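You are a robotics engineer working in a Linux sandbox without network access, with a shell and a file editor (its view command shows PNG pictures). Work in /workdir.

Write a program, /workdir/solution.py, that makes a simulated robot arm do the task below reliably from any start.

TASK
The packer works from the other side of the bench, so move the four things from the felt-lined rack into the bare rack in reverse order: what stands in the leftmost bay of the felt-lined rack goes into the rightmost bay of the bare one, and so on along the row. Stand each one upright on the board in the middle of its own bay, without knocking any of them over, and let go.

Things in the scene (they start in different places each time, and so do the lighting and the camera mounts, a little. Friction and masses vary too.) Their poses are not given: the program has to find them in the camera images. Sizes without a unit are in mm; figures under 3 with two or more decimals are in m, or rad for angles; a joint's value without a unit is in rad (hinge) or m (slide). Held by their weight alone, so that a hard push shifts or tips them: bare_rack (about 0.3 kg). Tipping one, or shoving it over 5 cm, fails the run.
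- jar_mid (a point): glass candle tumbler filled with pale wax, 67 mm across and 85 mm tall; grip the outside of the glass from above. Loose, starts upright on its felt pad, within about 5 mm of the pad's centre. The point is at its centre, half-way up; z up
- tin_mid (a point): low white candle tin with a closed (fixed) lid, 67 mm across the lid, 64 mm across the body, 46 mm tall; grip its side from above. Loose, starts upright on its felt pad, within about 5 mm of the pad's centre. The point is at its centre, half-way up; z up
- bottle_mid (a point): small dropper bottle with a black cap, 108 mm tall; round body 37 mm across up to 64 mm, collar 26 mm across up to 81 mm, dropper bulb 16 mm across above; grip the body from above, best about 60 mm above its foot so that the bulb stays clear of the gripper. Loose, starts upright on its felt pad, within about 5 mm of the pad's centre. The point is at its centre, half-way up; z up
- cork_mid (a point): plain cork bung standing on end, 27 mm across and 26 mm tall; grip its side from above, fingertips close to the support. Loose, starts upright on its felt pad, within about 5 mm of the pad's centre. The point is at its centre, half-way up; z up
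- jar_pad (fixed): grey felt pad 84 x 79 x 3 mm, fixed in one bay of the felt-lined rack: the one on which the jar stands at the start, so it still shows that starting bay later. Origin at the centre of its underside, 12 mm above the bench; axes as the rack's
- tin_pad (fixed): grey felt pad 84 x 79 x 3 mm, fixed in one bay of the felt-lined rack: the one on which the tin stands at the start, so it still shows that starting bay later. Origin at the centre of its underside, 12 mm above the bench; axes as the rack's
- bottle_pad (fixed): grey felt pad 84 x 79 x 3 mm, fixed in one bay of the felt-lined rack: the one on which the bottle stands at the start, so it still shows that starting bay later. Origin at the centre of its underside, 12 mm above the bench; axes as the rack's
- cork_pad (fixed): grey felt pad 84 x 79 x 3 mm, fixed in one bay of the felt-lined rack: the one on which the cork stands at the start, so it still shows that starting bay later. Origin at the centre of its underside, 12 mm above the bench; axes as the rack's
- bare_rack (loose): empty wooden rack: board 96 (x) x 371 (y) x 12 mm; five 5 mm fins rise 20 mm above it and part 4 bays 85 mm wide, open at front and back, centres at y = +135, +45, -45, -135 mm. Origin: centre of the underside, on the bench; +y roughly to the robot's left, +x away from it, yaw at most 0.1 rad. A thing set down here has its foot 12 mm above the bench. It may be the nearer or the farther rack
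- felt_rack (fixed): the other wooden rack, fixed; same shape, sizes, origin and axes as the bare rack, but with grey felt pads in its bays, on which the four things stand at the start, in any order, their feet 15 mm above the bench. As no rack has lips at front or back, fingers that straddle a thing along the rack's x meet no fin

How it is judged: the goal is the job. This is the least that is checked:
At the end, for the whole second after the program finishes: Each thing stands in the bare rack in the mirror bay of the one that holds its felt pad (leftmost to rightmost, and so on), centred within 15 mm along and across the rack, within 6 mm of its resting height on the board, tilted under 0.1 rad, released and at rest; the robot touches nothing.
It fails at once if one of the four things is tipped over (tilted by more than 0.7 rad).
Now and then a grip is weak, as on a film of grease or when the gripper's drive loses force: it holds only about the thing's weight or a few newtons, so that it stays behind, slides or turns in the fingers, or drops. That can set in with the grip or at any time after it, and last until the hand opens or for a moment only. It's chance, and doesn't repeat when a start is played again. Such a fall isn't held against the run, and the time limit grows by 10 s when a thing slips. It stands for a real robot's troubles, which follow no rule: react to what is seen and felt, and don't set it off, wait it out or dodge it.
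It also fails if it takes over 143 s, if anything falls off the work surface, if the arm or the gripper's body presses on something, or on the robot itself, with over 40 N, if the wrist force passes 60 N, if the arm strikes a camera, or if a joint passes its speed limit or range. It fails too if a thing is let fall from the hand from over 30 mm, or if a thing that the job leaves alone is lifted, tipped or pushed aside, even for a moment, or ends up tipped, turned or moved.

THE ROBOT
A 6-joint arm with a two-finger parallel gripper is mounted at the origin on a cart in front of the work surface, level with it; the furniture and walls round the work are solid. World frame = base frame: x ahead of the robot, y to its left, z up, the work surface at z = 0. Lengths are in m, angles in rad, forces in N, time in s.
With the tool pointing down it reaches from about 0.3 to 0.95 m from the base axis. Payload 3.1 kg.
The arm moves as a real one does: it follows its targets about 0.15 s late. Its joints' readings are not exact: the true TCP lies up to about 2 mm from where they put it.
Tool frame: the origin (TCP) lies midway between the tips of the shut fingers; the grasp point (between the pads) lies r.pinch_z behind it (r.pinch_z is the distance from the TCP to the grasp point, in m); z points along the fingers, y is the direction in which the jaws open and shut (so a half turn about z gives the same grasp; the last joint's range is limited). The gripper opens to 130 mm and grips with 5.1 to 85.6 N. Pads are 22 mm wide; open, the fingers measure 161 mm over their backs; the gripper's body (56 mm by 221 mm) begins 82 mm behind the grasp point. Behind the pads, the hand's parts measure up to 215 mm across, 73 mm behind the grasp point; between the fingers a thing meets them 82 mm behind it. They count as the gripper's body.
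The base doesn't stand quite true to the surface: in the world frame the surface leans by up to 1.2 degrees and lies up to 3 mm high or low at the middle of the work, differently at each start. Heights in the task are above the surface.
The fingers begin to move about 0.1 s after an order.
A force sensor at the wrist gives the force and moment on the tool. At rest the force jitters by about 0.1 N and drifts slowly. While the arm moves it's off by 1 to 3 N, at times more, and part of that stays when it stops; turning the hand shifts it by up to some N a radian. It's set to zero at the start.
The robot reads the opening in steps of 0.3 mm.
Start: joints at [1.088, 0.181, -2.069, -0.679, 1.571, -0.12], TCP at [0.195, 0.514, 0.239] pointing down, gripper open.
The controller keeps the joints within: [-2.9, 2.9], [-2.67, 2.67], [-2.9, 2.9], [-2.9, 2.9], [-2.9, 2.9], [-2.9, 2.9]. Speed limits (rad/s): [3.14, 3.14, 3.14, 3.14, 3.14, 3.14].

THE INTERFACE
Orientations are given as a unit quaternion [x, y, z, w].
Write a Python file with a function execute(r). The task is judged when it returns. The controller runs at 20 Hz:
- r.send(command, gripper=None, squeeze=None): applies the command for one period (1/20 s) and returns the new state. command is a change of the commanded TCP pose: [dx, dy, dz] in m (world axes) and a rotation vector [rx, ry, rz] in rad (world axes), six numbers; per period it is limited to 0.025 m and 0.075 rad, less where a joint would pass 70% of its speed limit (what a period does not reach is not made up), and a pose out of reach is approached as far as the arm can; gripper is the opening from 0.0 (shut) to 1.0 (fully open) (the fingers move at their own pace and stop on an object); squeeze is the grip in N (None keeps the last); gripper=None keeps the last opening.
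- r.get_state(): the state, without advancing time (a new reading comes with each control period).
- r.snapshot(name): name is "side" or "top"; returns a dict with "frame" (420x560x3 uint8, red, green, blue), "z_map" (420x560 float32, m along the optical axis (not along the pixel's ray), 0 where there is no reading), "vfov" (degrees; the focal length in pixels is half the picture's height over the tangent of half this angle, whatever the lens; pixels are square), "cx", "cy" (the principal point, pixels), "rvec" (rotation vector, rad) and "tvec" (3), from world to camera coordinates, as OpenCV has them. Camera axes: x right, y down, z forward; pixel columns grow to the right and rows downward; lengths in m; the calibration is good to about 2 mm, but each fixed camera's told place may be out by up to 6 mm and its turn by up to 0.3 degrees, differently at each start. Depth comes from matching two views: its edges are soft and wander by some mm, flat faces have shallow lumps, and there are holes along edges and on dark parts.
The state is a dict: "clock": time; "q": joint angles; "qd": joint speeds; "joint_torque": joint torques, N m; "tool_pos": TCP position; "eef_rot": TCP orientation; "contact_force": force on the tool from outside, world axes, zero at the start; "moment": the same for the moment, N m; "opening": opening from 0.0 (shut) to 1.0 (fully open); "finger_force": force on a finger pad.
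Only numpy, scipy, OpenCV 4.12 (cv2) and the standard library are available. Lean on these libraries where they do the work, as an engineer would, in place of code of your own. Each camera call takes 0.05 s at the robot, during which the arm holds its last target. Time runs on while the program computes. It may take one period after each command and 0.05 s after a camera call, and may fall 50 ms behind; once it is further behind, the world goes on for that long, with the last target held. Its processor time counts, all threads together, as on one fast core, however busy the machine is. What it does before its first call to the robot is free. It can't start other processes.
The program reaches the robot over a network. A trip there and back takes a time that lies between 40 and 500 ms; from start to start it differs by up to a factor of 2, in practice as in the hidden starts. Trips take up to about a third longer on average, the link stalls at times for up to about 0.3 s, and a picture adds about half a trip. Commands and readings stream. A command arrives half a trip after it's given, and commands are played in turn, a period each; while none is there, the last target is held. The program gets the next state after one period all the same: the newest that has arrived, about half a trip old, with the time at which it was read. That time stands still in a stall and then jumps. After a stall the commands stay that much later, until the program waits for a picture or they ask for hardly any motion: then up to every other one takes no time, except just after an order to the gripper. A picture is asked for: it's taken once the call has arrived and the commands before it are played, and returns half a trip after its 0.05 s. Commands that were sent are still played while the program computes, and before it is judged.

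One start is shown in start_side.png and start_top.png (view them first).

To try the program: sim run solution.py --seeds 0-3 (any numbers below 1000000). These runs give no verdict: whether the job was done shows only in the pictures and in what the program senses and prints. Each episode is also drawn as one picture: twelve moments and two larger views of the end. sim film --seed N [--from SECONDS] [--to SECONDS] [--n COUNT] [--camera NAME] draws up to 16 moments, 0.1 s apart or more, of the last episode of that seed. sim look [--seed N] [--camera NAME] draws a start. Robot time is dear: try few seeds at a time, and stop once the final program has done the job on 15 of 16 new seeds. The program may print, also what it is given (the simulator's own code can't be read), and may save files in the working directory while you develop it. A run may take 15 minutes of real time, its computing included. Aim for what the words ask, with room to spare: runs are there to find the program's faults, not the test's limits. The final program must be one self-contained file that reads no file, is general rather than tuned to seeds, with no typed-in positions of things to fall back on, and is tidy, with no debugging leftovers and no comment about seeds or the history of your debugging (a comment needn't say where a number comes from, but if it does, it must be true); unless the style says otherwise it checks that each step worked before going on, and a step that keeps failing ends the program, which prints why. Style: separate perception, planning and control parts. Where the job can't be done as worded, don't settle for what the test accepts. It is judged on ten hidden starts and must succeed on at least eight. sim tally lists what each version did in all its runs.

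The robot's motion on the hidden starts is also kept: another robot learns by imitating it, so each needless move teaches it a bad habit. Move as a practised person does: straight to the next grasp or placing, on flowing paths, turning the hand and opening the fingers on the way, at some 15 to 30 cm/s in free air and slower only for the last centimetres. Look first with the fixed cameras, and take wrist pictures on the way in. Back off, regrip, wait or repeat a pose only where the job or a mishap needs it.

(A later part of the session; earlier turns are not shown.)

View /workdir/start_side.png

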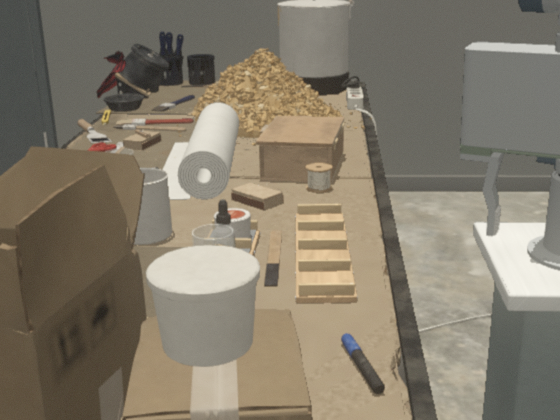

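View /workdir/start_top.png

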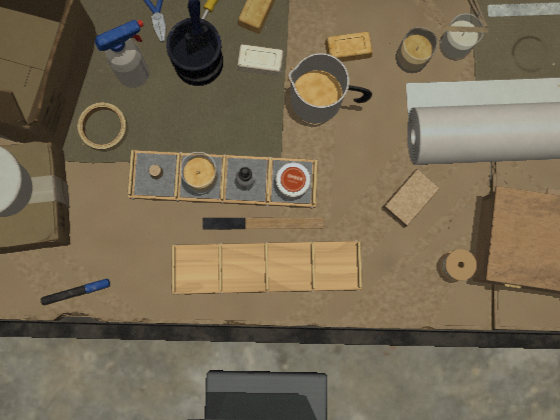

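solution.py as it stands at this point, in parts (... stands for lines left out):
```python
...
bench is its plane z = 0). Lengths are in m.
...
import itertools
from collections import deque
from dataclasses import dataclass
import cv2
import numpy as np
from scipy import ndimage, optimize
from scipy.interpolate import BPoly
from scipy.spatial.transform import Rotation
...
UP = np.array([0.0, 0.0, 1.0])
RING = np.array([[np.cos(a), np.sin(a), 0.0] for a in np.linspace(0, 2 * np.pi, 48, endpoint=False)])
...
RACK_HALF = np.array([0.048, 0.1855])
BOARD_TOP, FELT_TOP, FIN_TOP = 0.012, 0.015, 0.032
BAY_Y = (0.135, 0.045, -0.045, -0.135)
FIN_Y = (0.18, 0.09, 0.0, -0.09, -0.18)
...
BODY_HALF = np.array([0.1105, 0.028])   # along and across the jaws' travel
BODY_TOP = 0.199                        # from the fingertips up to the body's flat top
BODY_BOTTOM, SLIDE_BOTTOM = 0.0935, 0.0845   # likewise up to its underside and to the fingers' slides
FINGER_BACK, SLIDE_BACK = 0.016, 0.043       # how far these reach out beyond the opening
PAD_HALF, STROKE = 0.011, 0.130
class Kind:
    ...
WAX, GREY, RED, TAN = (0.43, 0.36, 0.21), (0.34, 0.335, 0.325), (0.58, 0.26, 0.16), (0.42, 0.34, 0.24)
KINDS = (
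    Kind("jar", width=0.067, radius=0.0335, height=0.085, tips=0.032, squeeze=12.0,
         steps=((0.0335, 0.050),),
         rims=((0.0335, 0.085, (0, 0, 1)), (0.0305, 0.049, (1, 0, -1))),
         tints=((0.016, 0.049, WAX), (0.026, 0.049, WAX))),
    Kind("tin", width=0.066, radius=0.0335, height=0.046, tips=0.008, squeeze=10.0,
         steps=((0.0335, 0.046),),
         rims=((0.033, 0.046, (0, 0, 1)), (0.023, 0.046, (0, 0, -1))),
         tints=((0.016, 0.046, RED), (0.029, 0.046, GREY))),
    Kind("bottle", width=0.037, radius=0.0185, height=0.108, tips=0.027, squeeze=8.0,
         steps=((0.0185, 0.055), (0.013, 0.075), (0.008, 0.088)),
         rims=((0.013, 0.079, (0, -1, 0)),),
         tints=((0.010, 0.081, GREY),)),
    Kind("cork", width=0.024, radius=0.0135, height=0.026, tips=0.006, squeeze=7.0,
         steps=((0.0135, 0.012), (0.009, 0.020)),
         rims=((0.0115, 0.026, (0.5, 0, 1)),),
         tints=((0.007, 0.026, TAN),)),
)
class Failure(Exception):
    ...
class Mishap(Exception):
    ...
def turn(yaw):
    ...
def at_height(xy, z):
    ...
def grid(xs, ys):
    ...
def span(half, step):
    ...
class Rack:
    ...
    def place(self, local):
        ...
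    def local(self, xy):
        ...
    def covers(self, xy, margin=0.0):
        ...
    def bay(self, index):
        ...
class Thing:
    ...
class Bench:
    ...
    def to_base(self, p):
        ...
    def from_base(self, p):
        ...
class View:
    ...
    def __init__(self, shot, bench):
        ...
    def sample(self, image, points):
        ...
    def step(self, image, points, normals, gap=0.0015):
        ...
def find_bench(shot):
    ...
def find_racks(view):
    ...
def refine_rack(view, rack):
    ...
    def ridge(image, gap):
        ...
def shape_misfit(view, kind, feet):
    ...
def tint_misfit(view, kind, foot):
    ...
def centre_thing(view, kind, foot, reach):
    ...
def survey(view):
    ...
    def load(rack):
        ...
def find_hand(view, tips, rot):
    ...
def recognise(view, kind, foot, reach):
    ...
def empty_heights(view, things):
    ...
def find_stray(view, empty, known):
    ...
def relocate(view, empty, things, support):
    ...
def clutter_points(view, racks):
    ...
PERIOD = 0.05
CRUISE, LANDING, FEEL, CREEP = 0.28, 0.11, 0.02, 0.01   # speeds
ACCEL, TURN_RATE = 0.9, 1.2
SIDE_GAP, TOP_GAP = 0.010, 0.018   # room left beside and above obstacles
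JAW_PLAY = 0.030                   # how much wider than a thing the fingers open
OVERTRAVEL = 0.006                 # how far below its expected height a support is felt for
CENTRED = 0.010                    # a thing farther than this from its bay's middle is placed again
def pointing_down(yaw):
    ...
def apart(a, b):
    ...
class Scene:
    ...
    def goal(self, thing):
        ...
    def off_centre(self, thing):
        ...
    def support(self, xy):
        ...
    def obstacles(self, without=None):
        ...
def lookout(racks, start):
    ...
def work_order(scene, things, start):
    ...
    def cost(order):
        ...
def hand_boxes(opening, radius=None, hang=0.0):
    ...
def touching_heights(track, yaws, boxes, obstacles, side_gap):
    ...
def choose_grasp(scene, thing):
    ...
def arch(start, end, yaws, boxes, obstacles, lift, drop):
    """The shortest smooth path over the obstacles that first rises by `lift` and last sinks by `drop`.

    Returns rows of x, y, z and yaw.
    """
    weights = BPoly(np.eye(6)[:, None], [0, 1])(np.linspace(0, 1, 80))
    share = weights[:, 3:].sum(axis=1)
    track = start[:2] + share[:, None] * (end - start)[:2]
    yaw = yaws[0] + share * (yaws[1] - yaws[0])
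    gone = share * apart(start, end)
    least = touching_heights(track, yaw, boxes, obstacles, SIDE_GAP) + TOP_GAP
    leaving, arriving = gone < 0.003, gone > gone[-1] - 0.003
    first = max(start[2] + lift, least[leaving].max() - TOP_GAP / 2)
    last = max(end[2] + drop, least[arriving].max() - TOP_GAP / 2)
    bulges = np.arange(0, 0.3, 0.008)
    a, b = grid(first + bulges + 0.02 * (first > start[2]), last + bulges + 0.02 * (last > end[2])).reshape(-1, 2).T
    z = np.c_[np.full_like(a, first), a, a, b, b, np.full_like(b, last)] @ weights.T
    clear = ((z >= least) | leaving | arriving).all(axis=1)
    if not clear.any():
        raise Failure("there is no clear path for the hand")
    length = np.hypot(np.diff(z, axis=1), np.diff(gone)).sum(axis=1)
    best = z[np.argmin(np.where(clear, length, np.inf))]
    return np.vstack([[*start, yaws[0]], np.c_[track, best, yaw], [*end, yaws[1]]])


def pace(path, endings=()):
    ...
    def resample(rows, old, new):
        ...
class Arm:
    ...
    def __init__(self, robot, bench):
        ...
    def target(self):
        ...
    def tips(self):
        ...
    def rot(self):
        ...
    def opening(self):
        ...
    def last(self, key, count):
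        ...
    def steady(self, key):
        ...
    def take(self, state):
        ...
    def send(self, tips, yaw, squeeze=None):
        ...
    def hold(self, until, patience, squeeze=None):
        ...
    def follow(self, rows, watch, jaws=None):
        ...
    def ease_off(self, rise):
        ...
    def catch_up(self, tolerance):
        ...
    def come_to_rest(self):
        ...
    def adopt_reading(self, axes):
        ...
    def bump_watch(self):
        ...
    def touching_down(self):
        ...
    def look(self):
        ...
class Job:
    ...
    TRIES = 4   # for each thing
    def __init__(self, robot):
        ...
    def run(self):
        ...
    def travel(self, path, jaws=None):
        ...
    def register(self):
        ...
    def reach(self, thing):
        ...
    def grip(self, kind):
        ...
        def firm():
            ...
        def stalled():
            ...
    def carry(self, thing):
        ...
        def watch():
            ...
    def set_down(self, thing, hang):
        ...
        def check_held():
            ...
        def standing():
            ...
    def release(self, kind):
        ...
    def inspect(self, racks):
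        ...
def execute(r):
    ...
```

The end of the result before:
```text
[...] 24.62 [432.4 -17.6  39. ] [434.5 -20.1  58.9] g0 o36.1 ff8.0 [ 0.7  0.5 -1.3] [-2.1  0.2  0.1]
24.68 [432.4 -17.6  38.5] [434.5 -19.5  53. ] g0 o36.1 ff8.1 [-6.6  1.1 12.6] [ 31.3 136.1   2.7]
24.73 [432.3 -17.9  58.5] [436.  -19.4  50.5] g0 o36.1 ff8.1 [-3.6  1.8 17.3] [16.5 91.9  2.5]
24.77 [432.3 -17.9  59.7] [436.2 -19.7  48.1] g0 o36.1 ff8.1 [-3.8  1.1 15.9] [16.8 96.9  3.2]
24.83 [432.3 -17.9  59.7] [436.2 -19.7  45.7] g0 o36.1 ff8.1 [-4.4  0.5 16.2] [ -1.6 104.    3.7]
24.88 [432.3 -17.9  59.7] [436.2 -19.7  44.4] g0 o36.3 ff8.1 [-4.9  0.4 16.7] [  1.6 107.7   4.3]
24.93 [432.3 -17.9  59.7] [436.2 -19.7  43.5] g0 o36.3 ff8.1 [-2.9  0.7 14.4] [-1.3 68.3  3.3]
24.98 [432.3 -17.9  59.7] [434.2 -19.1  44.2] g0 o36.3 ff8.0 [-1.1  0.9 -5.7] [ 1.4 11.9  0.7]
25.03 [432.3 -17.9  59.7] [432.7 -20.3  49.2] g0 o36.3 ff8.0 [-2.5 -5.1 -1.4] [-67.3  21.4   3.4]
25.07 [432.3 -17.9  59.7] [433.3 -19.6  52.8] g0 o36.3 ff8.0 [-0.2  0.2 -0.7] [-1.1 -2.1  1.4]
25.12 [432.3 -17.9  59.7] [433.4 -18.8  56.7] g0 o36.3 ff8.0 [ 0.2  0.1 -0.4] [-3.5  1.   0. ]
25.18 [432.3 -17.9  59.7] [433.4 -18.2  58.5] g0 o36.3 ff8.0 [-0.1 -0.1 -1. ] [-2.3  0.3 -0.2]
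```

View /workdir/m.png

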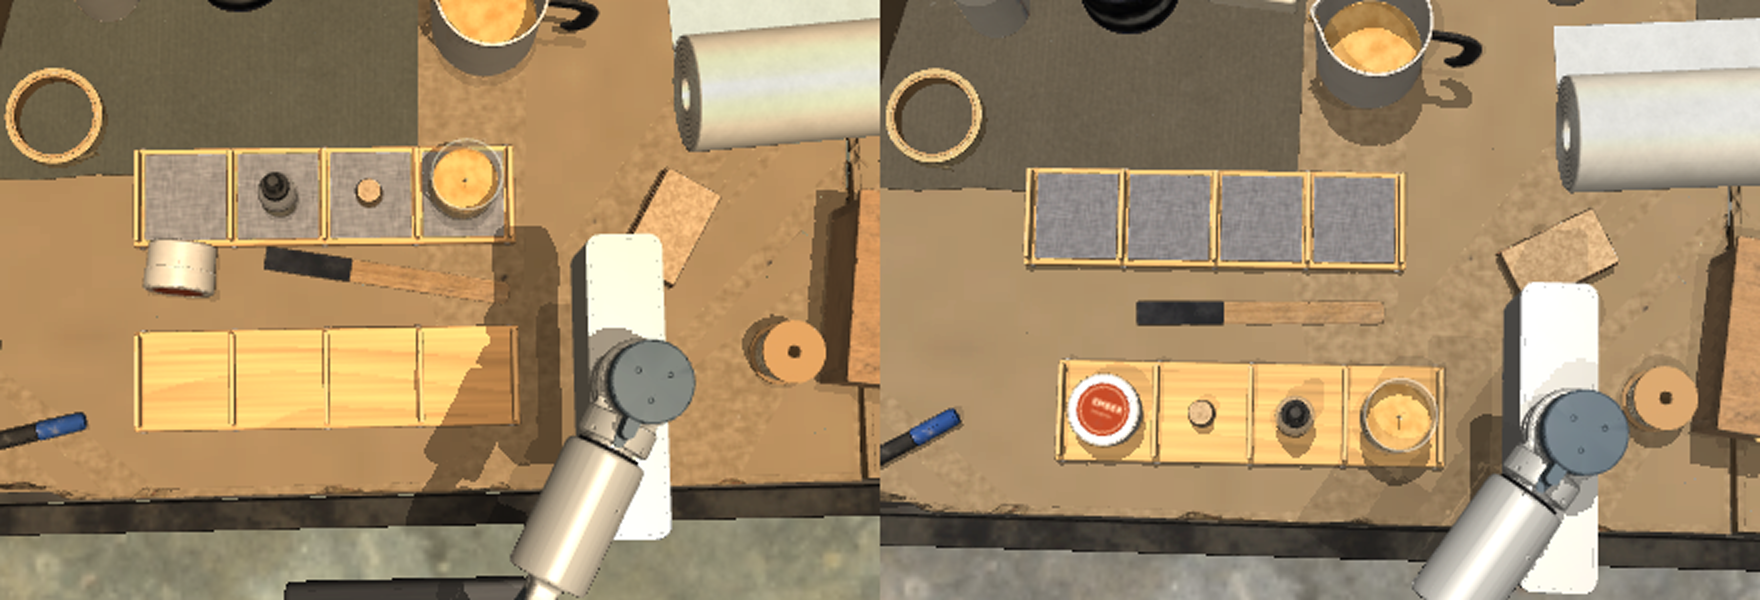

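```bash
cd /workdir; python3 - <<'E'
s=open('p1.py').read()
s=s.replace("0.02 * (first > start[2]), last + bulges + 0.02 * (last > end[2])","0.03 * (first > start[2]), last + bulges + 0.03 * (last > end[2])")
open('p1.py','w').write(s)
E
cat p0.py p1.py p2.py > solution.py; sed -n 1,345p solution.py; awk 'length>120' solution.py; sim run solution.py --seeds 1000-1007
```

```text
"""Move four things from the felt-lined rack to the mirror bays of the bare rack.

Perception and planning work in the bench frame (the base frame, tilted and lifted so that the
bench is its plane z = 0). Lengths are in m.
"""
import itertools
from collections import deque
from dataclasses import dataclass

import cv2
import numpy as np
from scipy import ndimage, optimize
from scipy.interpolate import BPoly
from scipy.spatial.transform import Rotation

cv2.setNumThreads(1)

UP = np.array([0.0, 0.0, 1.0])
RING = np.array([[np.cos(a), np.sin(a), 0.0] for a in np.linspace(0, 2 * np.pi, 48, endpoint=False)])

# The racks
RACK_HALF = np.array([0.048, 0.1855])
BOARD_TOP, FELT_TOP, FIN_TOP = 0.012, 0.015, 0.032
BAY_Y = (0.135, 0.045, -0.045, -0.135)
FIN_Y = (0.18, 0.09, 0.0, -0.09, -0.18)

# The hand
BODY_HALF = np.array([0.1105, 0.028])   # along and across the jaws' travel
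BODY_TOP = 0.199                        # from the fingertips up to the body's flat top
BODY_BOTTOM, SLIDE_BOTTOM = 0.0935, 0.0845   # likewise up to its underside and to the fingers' slides
FINGER_BACK, SLIDE_BACK = 0.016, 0.043       # how far these reach out beyond the opening
PAD_HALF, STROKE = 0.011, 0.130


@dataclass(frozen=True)
class Kind:
    name: str
    width: float     # the opening when it is gripped
    radius: float
    height: float
    tips: float      # height of the fingertips above the foot when gripping
    squeeze: float
    steps: tuple     # its shape in the depth picture: (radius, height) of ever narrower discs
    rims: tuple      # (radius, height, colour mix that is greater inside) of its edges seen from above
    tints: tuple     # (radius, height, colour as shares of red, green and blue) of circles on its top


WAX, GREY, RED, TAN = (0.43, 0.36, 0.21), (0.34, 0.335, 0.325), (0.58, 0.26, 0.16), (0.42, 0.34, 0.24)
KINDS = (
    Kind("jar", width=0.067, radius=0.0335, height=0.085, tips=0.032, squeeze=12.0,
         steps=((0.0335, 0.050),),
         rims=((0.0335, 0.085, (0, 0, 1)), (0.0305, 0.049, (1, 0, -1))),
         tints=((0.016, 0.049, WAX), (0.026, 0.049, WAX))),
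    Kind("tin", width=0.066, radius=0.0335, height=0.046, tips=0.008, squeeze=10.0,
         steps=((0.0335, 0.046),),
         rims=((0.033, 0.046, (0, 0, 1)), (0.023, 0.046, (0, 0, -1))),
         tints=((0.016, 0.046, RED), (0.029, 0.046, GREY))),
    Kind("bottle", width=0.037, radius=0.0185, height=0.108, tips=0.027, squeeze=8.0,
         steps=((0.0185, 0.055), (0.013, 0.075), (0.008, 0.088)),
         rims=((0.013, 0.079, (0, -1, 0)),),
         tints=((0.010, 0.081, GREY),)),
    Kind("cork", width=0.024, radius=0.0135, height=0.026, tips=0.006, squeeze=7.0,
         steps=((0.0135, 0.012), (0.009, 0.020)),
         rims=((0.0115, 0.026, (0.5, 0, 1)),),
         tints=((0.007, 0.026, TAN),)),
)


class Failure(Exception):
    """The job cannot go on; the text says why."""


class Mishap(Exception):
    """A step went wrong in a way that a fresh look and another try may mend."""


def turn(yaw):
    """Matrix that turns plane row vectors by yaw."""
    c, s = np.cos(yaw), np.sin(yaw)
    return np.array([[c, s], [-s, c]])


def at_height(xy, z):
    xy = np.asarray(xy, float)
    return np.concatenate([xy, np.broadcast_to(z, xy.shape[:-1])[..., None]], axis=-1)


def grid(xs, ys):
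    return np.stack(np.meshgrid(xs, ys, indexing="ij"), axis=-1)


def span(half, step):
    return np.linspace(-half, half, 2 * int(round(half / step)) + 1)


@dataclass
class Rack:
    centre: np.ndarray
    yaw: float

    def place(self, local):
        return np.asarray(local) @ turn(self.yaw) + self.centre

    def local(self, xy):
        return (np.asarray(xy) - self.centre) @ turn(-self.yaw)

    def covers(self, xy, margin=0.0):
        return (abs(self.local(xy)) < RACK_HALF + margin).all(axis=-1)

    def bay(self, index):
        return self.place([0.0, BAY_Y[index]])


@dataclass(eq=False)
class Thing:
    kind: Kind
    foot: np.ndarray   # centre of the underside
    goal: int          # bay of the bare rack


@dataclass
class Bench:
    """Pose of the bench frame in the base frame."""
    rot: Rotation
    origin: np.ndarray

    def to_base(self, p):
        return self.rot.apply(p) + self.origin

    def from_base(self, p):
        return self.rot.inv().apply(p - self.origin)


# ---------------------------------------------------------------- perception

class View:
    """One picture, with its depth as points in the frame `bench`."""

    def __init__(self, shot, bench):
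        depth = shot["z_map"]
        rows, cols = depth.shape
        self.focal = rows / 2 / np.tan(np.radians(shot["vfov"]) / 2)
        self.principal = np.array([shot["cx"], shot["cy"]])
        rot = Rotation.from_rotvec(np.ravel(shot["rvec"]))
        self.rot = (rot * bench.rot).as_matrix()
        self.shift = rot.apply(bench.origin) + np.ravel(shot["tvec"])
        self.colour = shot["frame"].astype(np.float32)
        self.valid = depth > 0
        nearest = ndimage.distance_transform_edt(~self.valid, return_distances=False, return_indices=True)
        depth = cv2.medianBlur(depth[tuple(nearest)], 3)
        pixels = np.stack(np.meshgrid(np.arange(cols), np.arange(rows)), axis=-1)
        rays = at_height((pixels - self.principal) / self.focal, 1.0)
        self.points = (rays * depth[..., None] - self.shift) @ self.rot
        self.height = self.points[..., 2].astype(np.float32)

    def sample(self, image, points):
        """Values of `image` where the 3-D points appear in the picture."""
        cam = points @ self.rot.T + self.shift
        pixels = (cam[..., :2] / cam[..., 2:] * self.focal + self.principal).astype(np.float32)
        values = cv2.remap(image, pixels.reshape(-1, points.shape[-2], 2), None, cv2.INTER_LINEAR,
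                           borderMode=cv2.BORDER_REPLICATE)
        return values.reshape(points.shape[:-1] + image.shape[2:])

    def step(self, image, points, normals, gap=0.0015):
        """How much `image` falls across an edge through the points, along the normals."""
        return self.sample(image, points - gap * normals) - self.sample(image, points + gap * normals)


def find_bench(shot):
    """Fit the bench's plane to the low points in front of the robot."""
    p = View(shot, Bench(Rotation.identity(), np.zeros(3))).points[::4, ::4].reshape(-1, 3)
    p = p[(p[:, 0] > 0.33) & (p[:, 0] < 0.8) & (abs(p[:, 1]) < 0.4) & (abs(p[:, 2]) < 0.03)]
    if len(p) < 500:
        raise Failure("the top camera does not see the bench")
    basis = at_height(p[:, :2], 1.0)
    keep = np.ones(len(p), bool)
    for above in (0.004, 0.003, 0.003, 0.003, 0.004, 0.004):
        plane = np.linalg.lstsq(basis[keep], p[keep, 2], rcond=None)[0]
        rise = p[:, 2] - basis @ plane
        keep = (rise < above) & (rise > -0.008)
    return Bench(Rotation.from_rotvec([plane[1], -plane[0], 0.0]), plane[2] * UP)


def find_racks(view):
    """Both racks: matched on the height map, then refined on the colour edges."""
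    cell = 0.004
    area = grid(np.arange(0.24, 0.88, cell), span(0.44, cell))
    heights = np.clip(view.sample(view.height, at_height(area, BOARD_TOP)), -0.01, 0.04)
    patch = grid(span(0.08, cell), span(0.208, cell))
    yaws = span(0.12, 0.03)
    costs = []
    for yaw in yaws:
        x, y = np.moveaxis(abs(patch @ turn(-yaw)), -1, 0)
        board = (x < RACK_HALF[0]) & (y < RACK_HALF[1])
        fins = board & (np.min([abs(y - fin) for fin in FIN_Y], axis=0) < 0.005)
        mask = (x < RACK_HALF[0] + 0.014) & (y < RACK_HALF[1] + 0.016)
        mask &= np.min([np.hypot(x, y - bay) for bay in BAY_Y], axis=0) > 0.042
        model = (board * 0.013 + fins * 0.008).astype(np.float32)
        costs.append(cv2.matchTemplate(heights, model, cv2.TM_SQDIFF, mask=mask.astype(np.float32)) / mask.sum())
    costs = np.array(costs)
    racks = []
    for _ in range(2):
        k, i, j = np.unravel_index(np.argmin(costs), costs.shape)
        if costs[k, i, j] > 0.012 ** 2:
            raise Failure("the top camera does not show two racks")
        centre = area[i + patch.shape[0] // 2, j + patch.shape[1] // 2]
        racks.append(refine_rack(view, Rack(centre, yaws[k])))
        reach = int(2 * RACK_HALF[0] / cell)
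        costs[:, max(i - reach, 0):i + reach] = np.inf
    return racks


def refine_rack(view, rack):
    """Lay the rack's long sides on the edges of the pale wood, then its fins on their ridges."""
    light = view.colour[..., :2].mean(axis=-1)
    sides = grid([-RACK_HALF[0], RACK_HALF[0]], span(0.175, 0.005)).reshape(-1, 2)
    outward = np.sign(sides) * [1, 0]
    shifts = rack.place(grid(span(0.009, 0.0005), [0.0]))
    yaws = rack.yaw + span(0.036, 0.002)
    scores = np.array([
        np.tanh(view.step(light, at_height(sides @ turn(yaw) + shifts, BOARD_TOP),
                          at_height(outward @ turn(yaw), 0.0)) / 40).mean(axis=-1)
        for yaw in yaws])
    k, i = np.unravel_index(np.argmax(scores), scores.shape)
    rack = Rack(shifts[i, 0], yaws[k])

    slides = span(0.014, 0.0005)
    fins = grid(span(0.042, 0.002), FIN_Y).reshape(-1, 2)

    def ridge(image, gap):
        lines = [view.sample(image, at_height(rack.place(fins + grid([0.0], slides + dy)[0, :, None]), FIN_TOP))
                 for dy in (-gap, 0.0, gap)]
        return lines[1] - (lines[0] + lines[2]) / 2

    scores = (np.tanh(ridge(view.height, 0.012) / 0.01) + np.tanh(ridge(light, 0.0035) / 40)).mean(axis=-1)
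    return Rack(rack.place([0.0, slides[np.argmax(scores)]]), rack.yaw)


def shape_misfit(view, kind, feet):
    """Mean distance between the height map and `kind` standing on each of `feet`."""
    disc = grid(span(0.032, 0.004), span(0.032, 0.004)).reshape(-1, 2)
    disc = disc[np.hypot(*disc.T) < min(kind.radius + 0.014, 0.031)]
    model = np.zeros(len(disc))
    for radius, height in kind.steps:
        model[np.hypot(*disc.T) < radius] = height
    points = feet[..., None, :] + at_height(disc, model)
    return abs(view.sample(view.height, points) - points[..., 2]).mean(axis=-1)


def tint_misfit(view, kind, foot):
    """How far the colours seen differ from those of `kind` standing on `foot`."""
    errors = []
    for radius, height, tint in kind.tints:
        colour = np.median(view.sample(view.colour, foot + radius * RING + height * UP), axis=0) + 8
        errors.append(np.linalg.norm(colour / colour.sum() - tint))
    return np.mean(errors)


def centre_thing(view, kind, foot, reach):
    """Lay the thing's circles on the colour edges near `foot`."""
    for half, step in ((reach, 0.001), (0.001, 0.00033)):
        feet = foot + at_height(grid(span(half, step), span(half, step)).reshape(-1, 2), 0.0)
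        steps = [view.step(view.colour, feet[:, None] + radius * RING + height * UP, RING) @ mix
                 for radius, height, mix in kind.rims]
        scores = np.tanh(np.array(steps) / 50).mean(axis=(0, 2))
        foot = feet[np.argmax(scores)]
    return foot


def survey(view):
    """The felt-lined rack, the bare rack and the four things."""
    def load(rack):
        middles = rack.place(grid(span(0.02, 0.005), BAY_Y))
        return view.sample(view.height, at_height(middles, FIN_TOP)).mean()

    bare, felt = sorted(find_racks(view), key=load)
    pads = at_height([felt.bay(i) for i in range(4)], FELT_TOP)
    play = at_height(grid(span(0.006, 0.003), span(0.006, 0.003)).reshape(-1, 2), 0.0)
    misfit = np.array([shape_misfit(view, kind, pads[:, None] + play).min(axis=1) for kind in KINDS])
    tints = np.array([[tint_misfit(view, kind, pad) for pad in pads] for kind in KINDS])
    things = []
    for k, bay in zip(*optimize.linear_sum_assignment(misfit + 0.1 * tints)):
        if misfit[k, bay] > 0.03:
            raise Failure(f"no {KINDS[k].name} is seen in the felt-lined rack")
        things.append(Thing(KINDS[k], centre_thing(view, KINDS[k], pads[bay], 0.009), 3 - bay))
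    return felt, bare, things


def find_hand(view, tips, rot):
    """How far the hand appears in the picture from where the arm puts it, or None if it is not seen.

    The mark is the outer end of the flat top of the gripper's body, which the arm does not cover.
    """
    along, across, up = rot.apply([0, 1, 0]), rot.apply([1, 0, 0]), rot.apply([0, 0, -1])
    along = along * np.sign(along[:2] @ tips[:2])
    axes = np.array([along, across, up])
    top = tips + BODY_TOP * up
    face = top + at_height(grid(np.linspace(0.07, 0.09, 9), span(0.012, 0.003)).reshape(-1, 2), 0.0) @ axes
    rise = np.median(view.sample(view.height, face) - face[:, 2])
    if abs(rise) > 0.015:
        return None
    unlike = np.linalg.norm(view.colour - np.median(view.sample(view.colour, face), axis=0), axis=-1)
    alike = np.exp(-unlike / 60).astype(np.float32)
    sides = grid(np.linspace(0.06, 0.098, 15), [-BODY_HALF[1], BODY_HALF[1]]).reshape(-1, 2)
    end = grid([BODY_HALF[0]], span(0.017, 0.001)).reshape(-1, 2)
    outline = top + rise * UP + at_height(np.vstack([sides, end]), 0.0) @ axes
    normals = at_height(np.vstack([np.sign(sides) * [0, 1], np.sign(end) * [1, 0]]), 0.0) @ axes
    shifts = at_height(grid(span(0.016, 0.0005), span(0.016, 0.0005)).reshape(-1, 2), 0.0)
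    scores = view.step(alike, outline + shifts[:, None], normals).mean(axis=1)
    return shifts[np.argmax(scores)] + rise * UP if scores.max() > 0.25 else None


def recognise(view, kind, foot, reach):
    """The foot of `kind` if it is seen standing within `reach` of `foot`, else None."""
    feet = foot + at_height(grid(span(reach, 0.002), span(reach, 0.002)).reshape(-1, 2), 0.0)
    foot = centre_thing(view, kind, feet[np.argmin(shape_misfit(view, kind, feet))], 0.005)
    radius, height = kind.steps[-1]
    top = foot + 0.5 * radius * RING + height * UP
    error = np.median(view.sample(view.height, top) - top[:, 2])
    return foot if abs(error) < 0.005 + 0.22 * height and tint_misfit(view, kind, foot) < 0.11 else None


def empty_heights(view, things):
    """The view's height map as it would be without the things."""
    heights = view.height.copy()
    for thing in things:
        heights[np.linalg.norm(view.points[..., :2] - thing.foot[:2], axis=-1) < thing.kind.radius + 0.008] = FELT_TOP
    return heights


def find_stray(view, empty, known):
    """Points of the largest new lump that is neither the arm nor one of the `known` things."""
    new = cv2.GaussianBlur(view.height, (0, 0), 1.0) - ndimage.maximum_filter(empty, 5) > 0.006
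    new &= (view.height > 0.01) & ~ndimage.binary_dilation((view.height > 0.135) | (empty > 0.05), iterations=8)
    for thing in known:
        new &= np.linalg.norm(view.points[..., :2] - thing.foot[:2], axis=-1) > thing.kind.radius + 0.012
    labels, count = ndimage.label(ndimage.binary_opening(new, np.ones((4, 4))))
    if count == 0:
        return None
    return view.points[labels == 1 + np.argmax(np.bincount(labels.ravel())[1:])]


def relocate(view, empty, things, support):
    """Update the things' feet from a new picture; `support` gives the height of the ground at a place."""
    known = []
seed 1000: ran (25.8 s, 0.26 s of it while the program computed)
  peaks (forces smoothed over 0.04 s; joint_speed as a share of its limit): {'wrist_N': 20.47, 'joint_speed': 0.34}
  printed:
    Done: all four things are seen standing within 2.6 mm of their bays' middles.
seed 1001: ran (27.22 s, 0.27 s of it while the program computed)
  peaks (forces smoothed over 0.04 s; joint_speed as a share of its limit): {'wrist_N': 21.05, 'joint_speed': 0.36}
  printed:
    Done: all four things are seen standing within 1.6 mm of their bays' middles.
seed 1002: ran (25.59 s, 0.22 s of it while the program computed)
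  peaks (forces smoothed over 0.04 s; joint_speed as a share of its limit): {'wrist_N': 21.67, 'joint_speed': 0.35}
  printed:
    Done: all four things are seen standing within 3.6 mm of their bays' middles.
seed 1003: ran (24.87 s, 0.25 s of it while the program computed)
  peaks (forces smoothed over 0.04 s; joint_speed as a share of its limit): {'wrist_N': 19.28, 'joint_speed': 0.34}
  printed:
    Done: all four things are seen standing within 3.0 mm of their bays' middles.
seed 1004: ran (25.62 s, 0.24 s of it while the program computed)
  peaks (forces smoothed over 0.04 s; joint_speed as a share of its limit): {'wrist_N': 20.78, 'joint_speed': 0.36}
  printed:
    Done: all four things are seen standing within 2.6 mm of their bays' middles.
seed 1005: ran (31.44 s, 0.28 s of it while the program computed)
  peaks (forces smoothed over 0.04 s; joint_speed as a share of its limit): {'wrist_N': 18.61, 'joint_speed': 0.34}
  printed:
    The bottle slipped.
    Looking again: the bottle is not in the hand.
    Done: all four things are seen standing within 3.3 mm of their bays' middles.
seed 1006: ran (25.15 s, 0.27 s of it while the program computed)
  peaks (forces smoothed over 0.04 s; joint_speed as a share of its limit): {'wrist_N': 16.66, 'joint_speed': 0.34}
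  printed:
    Done: all four things are seen standing within 3.0 mm of their bays' middles.
seed 1007: ran (25.86 s, 0.25 s of it while the program computed)
  peaks (forces smoothed over 0.04 s; joint_speed as a share of its limit): {'wrist_N': 15.41, 'joint_speed': 0.36}
  printed:
    Done: all four things are seen standing within 3.0 mm of their bays' middles.
seed 1000 drawn, picture: /workdir/pics/film_47_1000.png
seed 1001 drawn, picture: /workdir/pics/film_47_1001.png
seed 1002 drawn, picture: /workdir/pics/film_47_1002.png
seed 1003 drawn, picture: /workdir/pics/film_47_1003.png
seed 1004 drawn, picture: /workdir/pics/film_47_1004.png
seed 1005 drawn, picture: /workdir/pics/film_47_1005.png
seed 1006 drawn, picture: /workdir/pics/film_47_1006.png
seed 1007 drawn, picture: /workdir/pics/film_47_1007.png
8 run
```

```bash
cd /workdir; sim run solution.py --seeds 1008-1015 | grep -v drawn; sim tally | tail -2; python3 - <<'E'
import cv2,numpy as np,glob
T=[]
for s in range(1000,1016):
    a=cv2.imread(sorted(glob.glob(f'pics/film_*_{s}.png'))[-1]);top=a[675:,:600][130:350,110:500].copy()
    side=cv2.resize(a[675:,600:][170:390,290:420],(130,220))
    cv2.putText(top,str(s),(2,14),0,.5,(255,255,255));T.append(np.hstack([top,side]))
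cv2.imwrite('m.png',np.vstack([np.hstack(T[i:i+4]) for i in range(0,16,4)]))
E
for s in $(seq 1000 1015); do sim look --seed $s --camera top >/dev/null; done; python3 -c "
import cv2,numpy as np,os
T=[cv2.imread(f'pics/look_{s}.png')[120:320,100:460] if os.path.exists(f'pics/look_{s}.png') else np.zeros((200,360,3),'u1') for s in range(1000,1016)]
cv2.imwrite('m1.png',np.vstack([np.hstack(T[i:i+4]) for i in range(0,16,4)]))"
```

View /workdir/m.png

View /workdir/m1.png

```text
seed 1008: ran (25.39 s, 0.24 s of it while the program computed)
  peaks (forces smoothed over 0.04 s; joint_speed as a share of its limit): {'wrist_N': 21.05, 'joint_speed': 0.35}
  printed:
    Done: all four things are seen standing within 1.5 mm of their bays' middles.
seed 1009: ran (25.02 s, 0.27 s of it while the program computed)
  peaks (forces smoothed over 0.04 s; joint_speed as a share of its limit): {'wrist_N': 19.08, 'joint_speed': 0.37}
  printed:
    Done: all four things are seen standing within 3.5 mm of their bays' middles.
seed 1010: ran (25.71 s, 0.28 s of it while the program computed)
  peaks (forces smoothed over 0.04 s; joint_speed as a share of its limit): {'wrist_N': 18.77, 'joint_speed': 0.35}
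  printed:
    Done: all four things are seen standing within 4.0 mm of their bays' middles.
seed 1011: ran (30.95 s, 0.32 s of it while the program computed)
  peaks (forces smoothed over 0.04 s; joint_speed as a share of its limit): {'wrist_N': 21.36, 'joint_speed': 0.35}
  printed:
    The bottle slipped.
    Looking again: the bottle is not in the hand.
    Done: all four things are seen standing within 1.6 mm of their bays' middles.
seed 1012: ran (25.63 s, 0.25 s of it while the program computed)
  peaks (forces smoothed over 0.04 s; joint_speed as a share of its limit): {'wrist_N': 18.35, 'joint_speed': 0.35}
  printed:
    Done: all four things are seen standing within 2.9 mm of their bays' middles.
seed 1013: ran (25.17 s, 0.26 s of it while the program computed)
  peaks (forces smoothed over 0.04 s; joint_speed as a share of its limit): {'wrist_N': 17.09, 'joint_speed': 0.35}
  printed:
    Done: all four things are seen standing within 3.2 mm of their bays' middles.
seed 1014: ran (25.26 s, 0.25 s of it while the program computed)
  peaks (forces smoothed over 0.04 s; joint_speed as a share of its limit): {'wrist_N': 21.53, 'joint_speed': 0.33}
  printed:
    Done: all four things are seen standing within 3.6 mm of their bays' middles.
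seed 1015: ran (25.32 s, 0.25 s of it while the program computed)
  peaks (forces smoothed over 0.04 s; joint_speed as a share of its limit): {'wrist_N': 22.75, 'joint_speed': 0.34}
  printed:
    Done: all four things are seen standing within 3.6 mm of their bays' middles.
8 run
version 9, injB.py: 1 runs, on seeds 42; peak wrist force 17 N, highest fall 90 mm, largest shift of a thing to be left alone 0 mm
version 10, solution.py as it stands: 16 runs, on seeds 1000-1015; peak wrist force 23 N, highest fall 0 mm, largest shift of a thing to be left alone 0 mm
```

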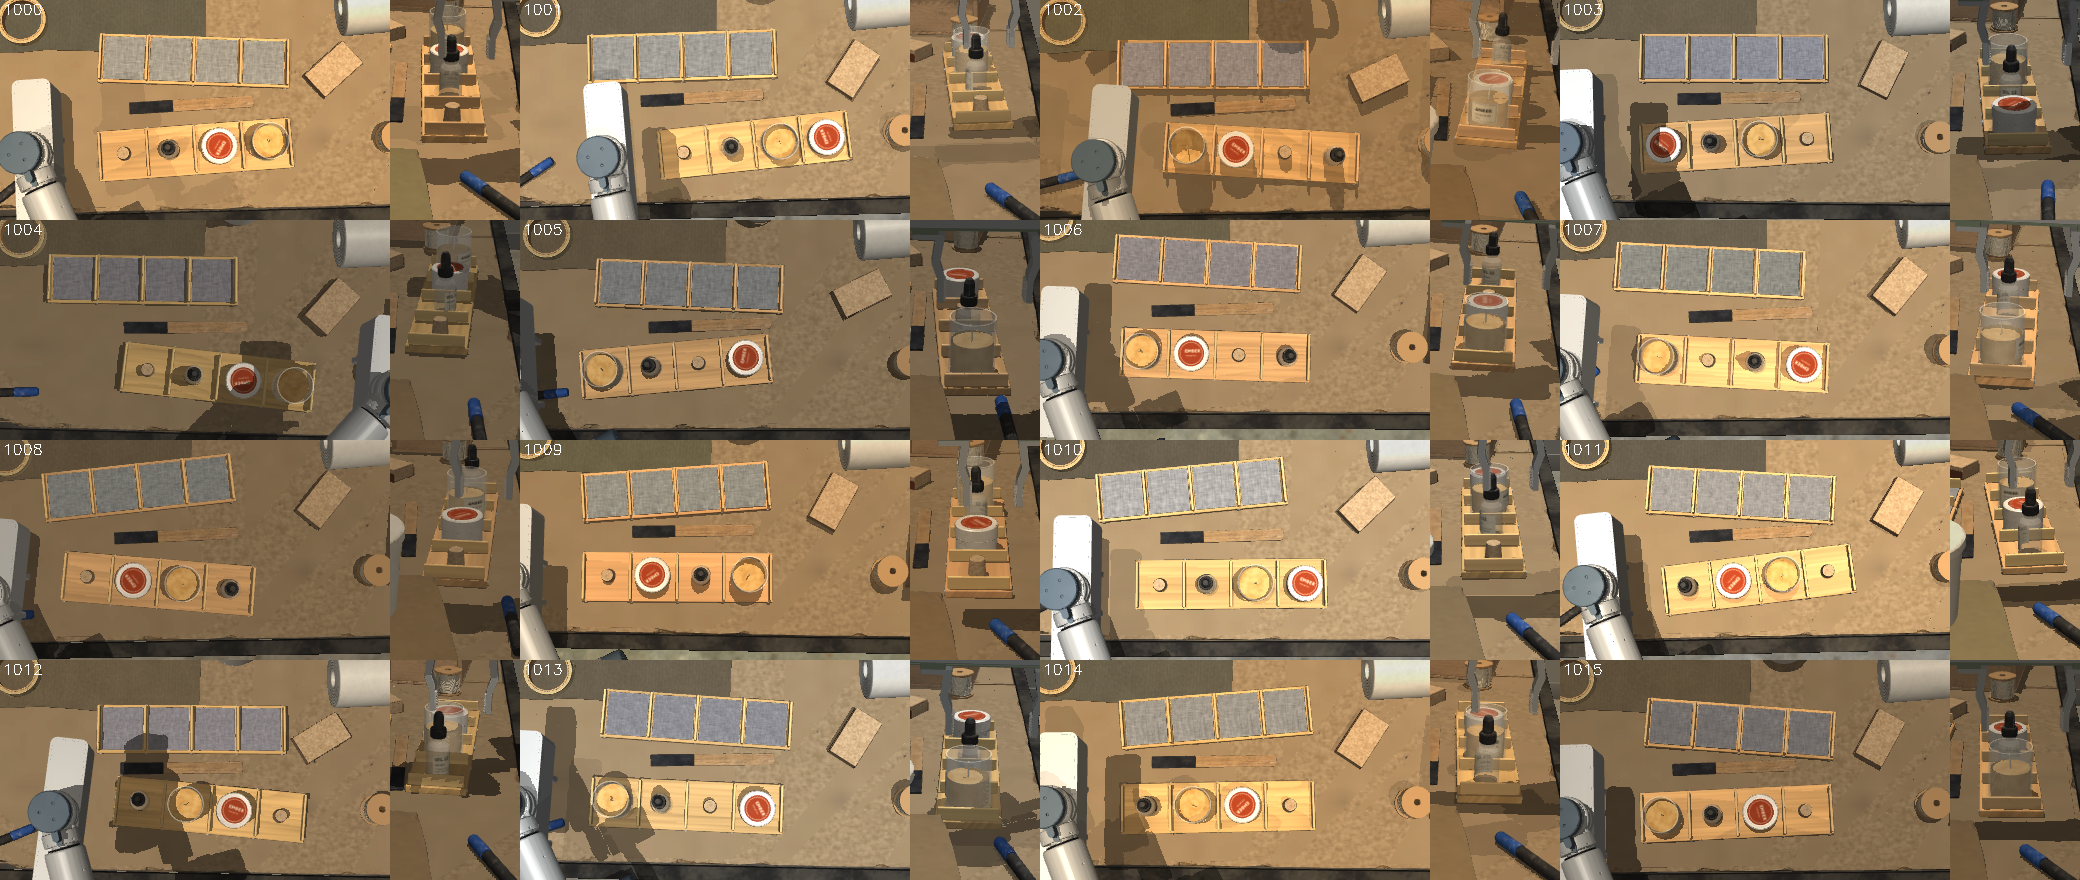

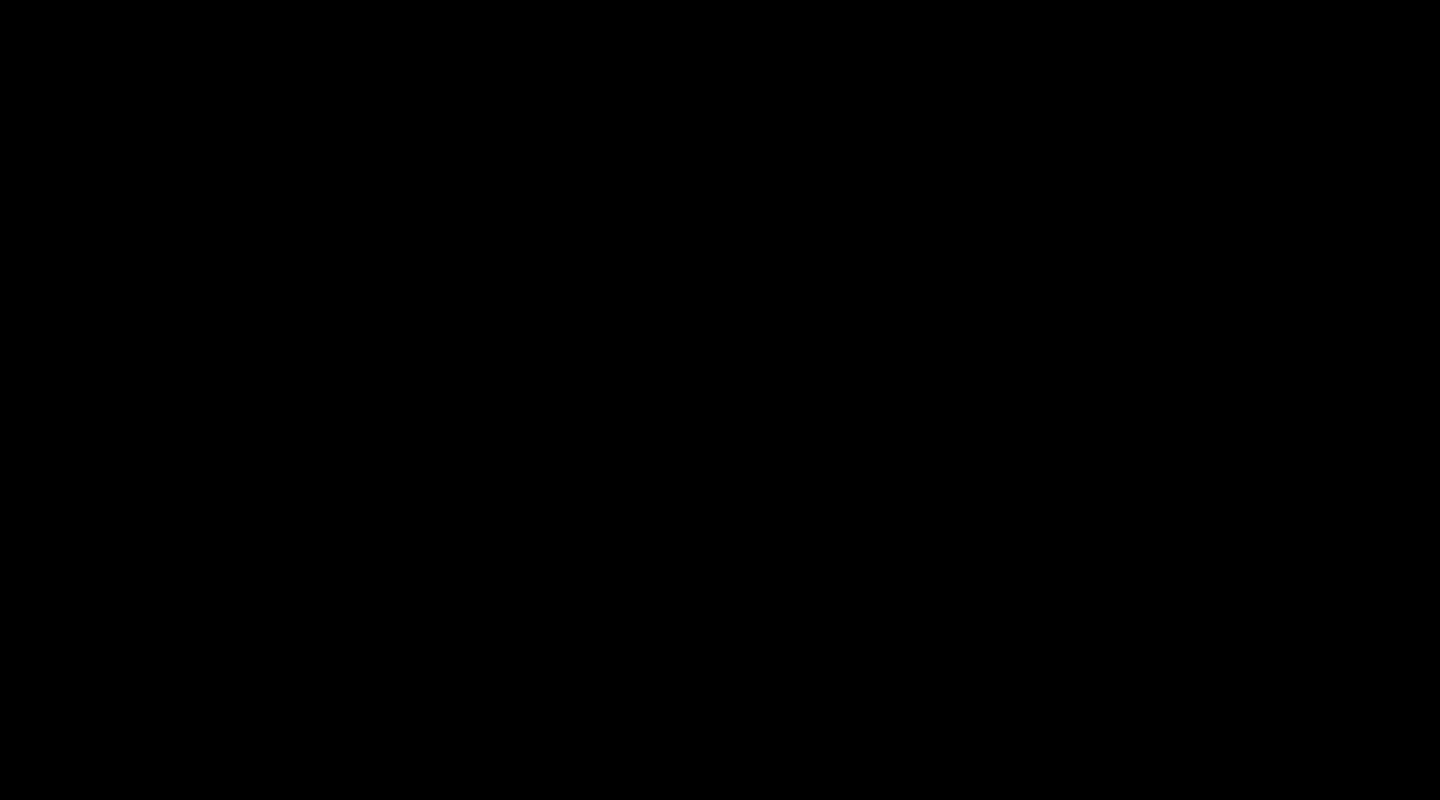

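```bash
cd /workdir; python3 -c "
import cv2,numpy as np,glob
F=sorted(glob.glob('pics/look_*'),key=lambda f:int(f[10:-4]))[-16:];print(F[0],F[-1])
T=[cv2.imread(f)[120:320,100:460] for f in F]
cv2.imwrite('m1.png',np.vstack([np.hstack(T[i:i+4]) for i in range(0,16,4)]))"; mkdir -p dev; mv cap*.py p[012].py t[0-9].py v2.py viz.py inj*.py harness.py dev.py dump.py data runs dev/; grep -n "open(\|seed" solution.py; ls
```

View /workdir/m1.png

```text
pics/look_38.png pics/look_53.png
dev
m.png
m0.png
m1.png
m2.png
pics
solution.py
start_side.png
start_top.png
```

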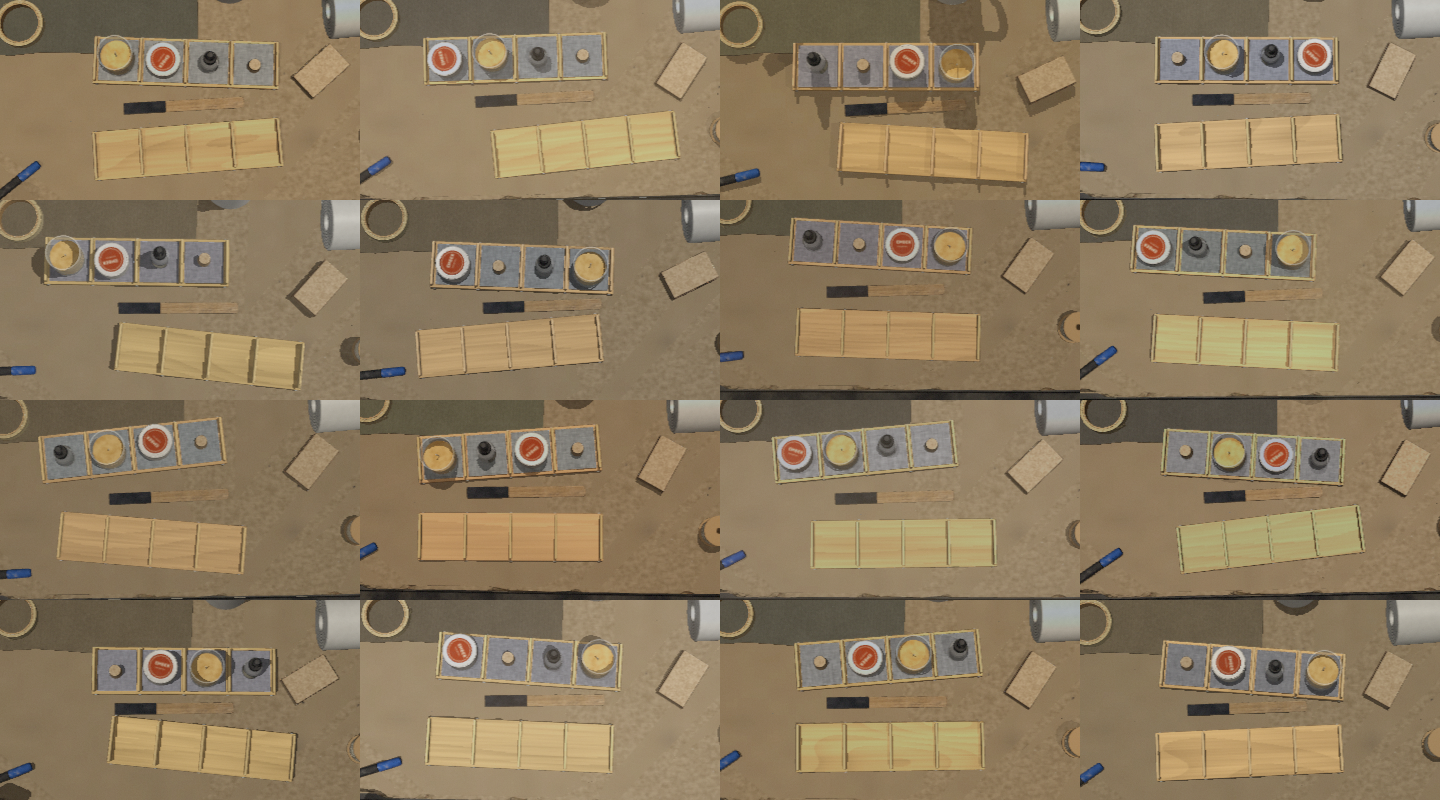

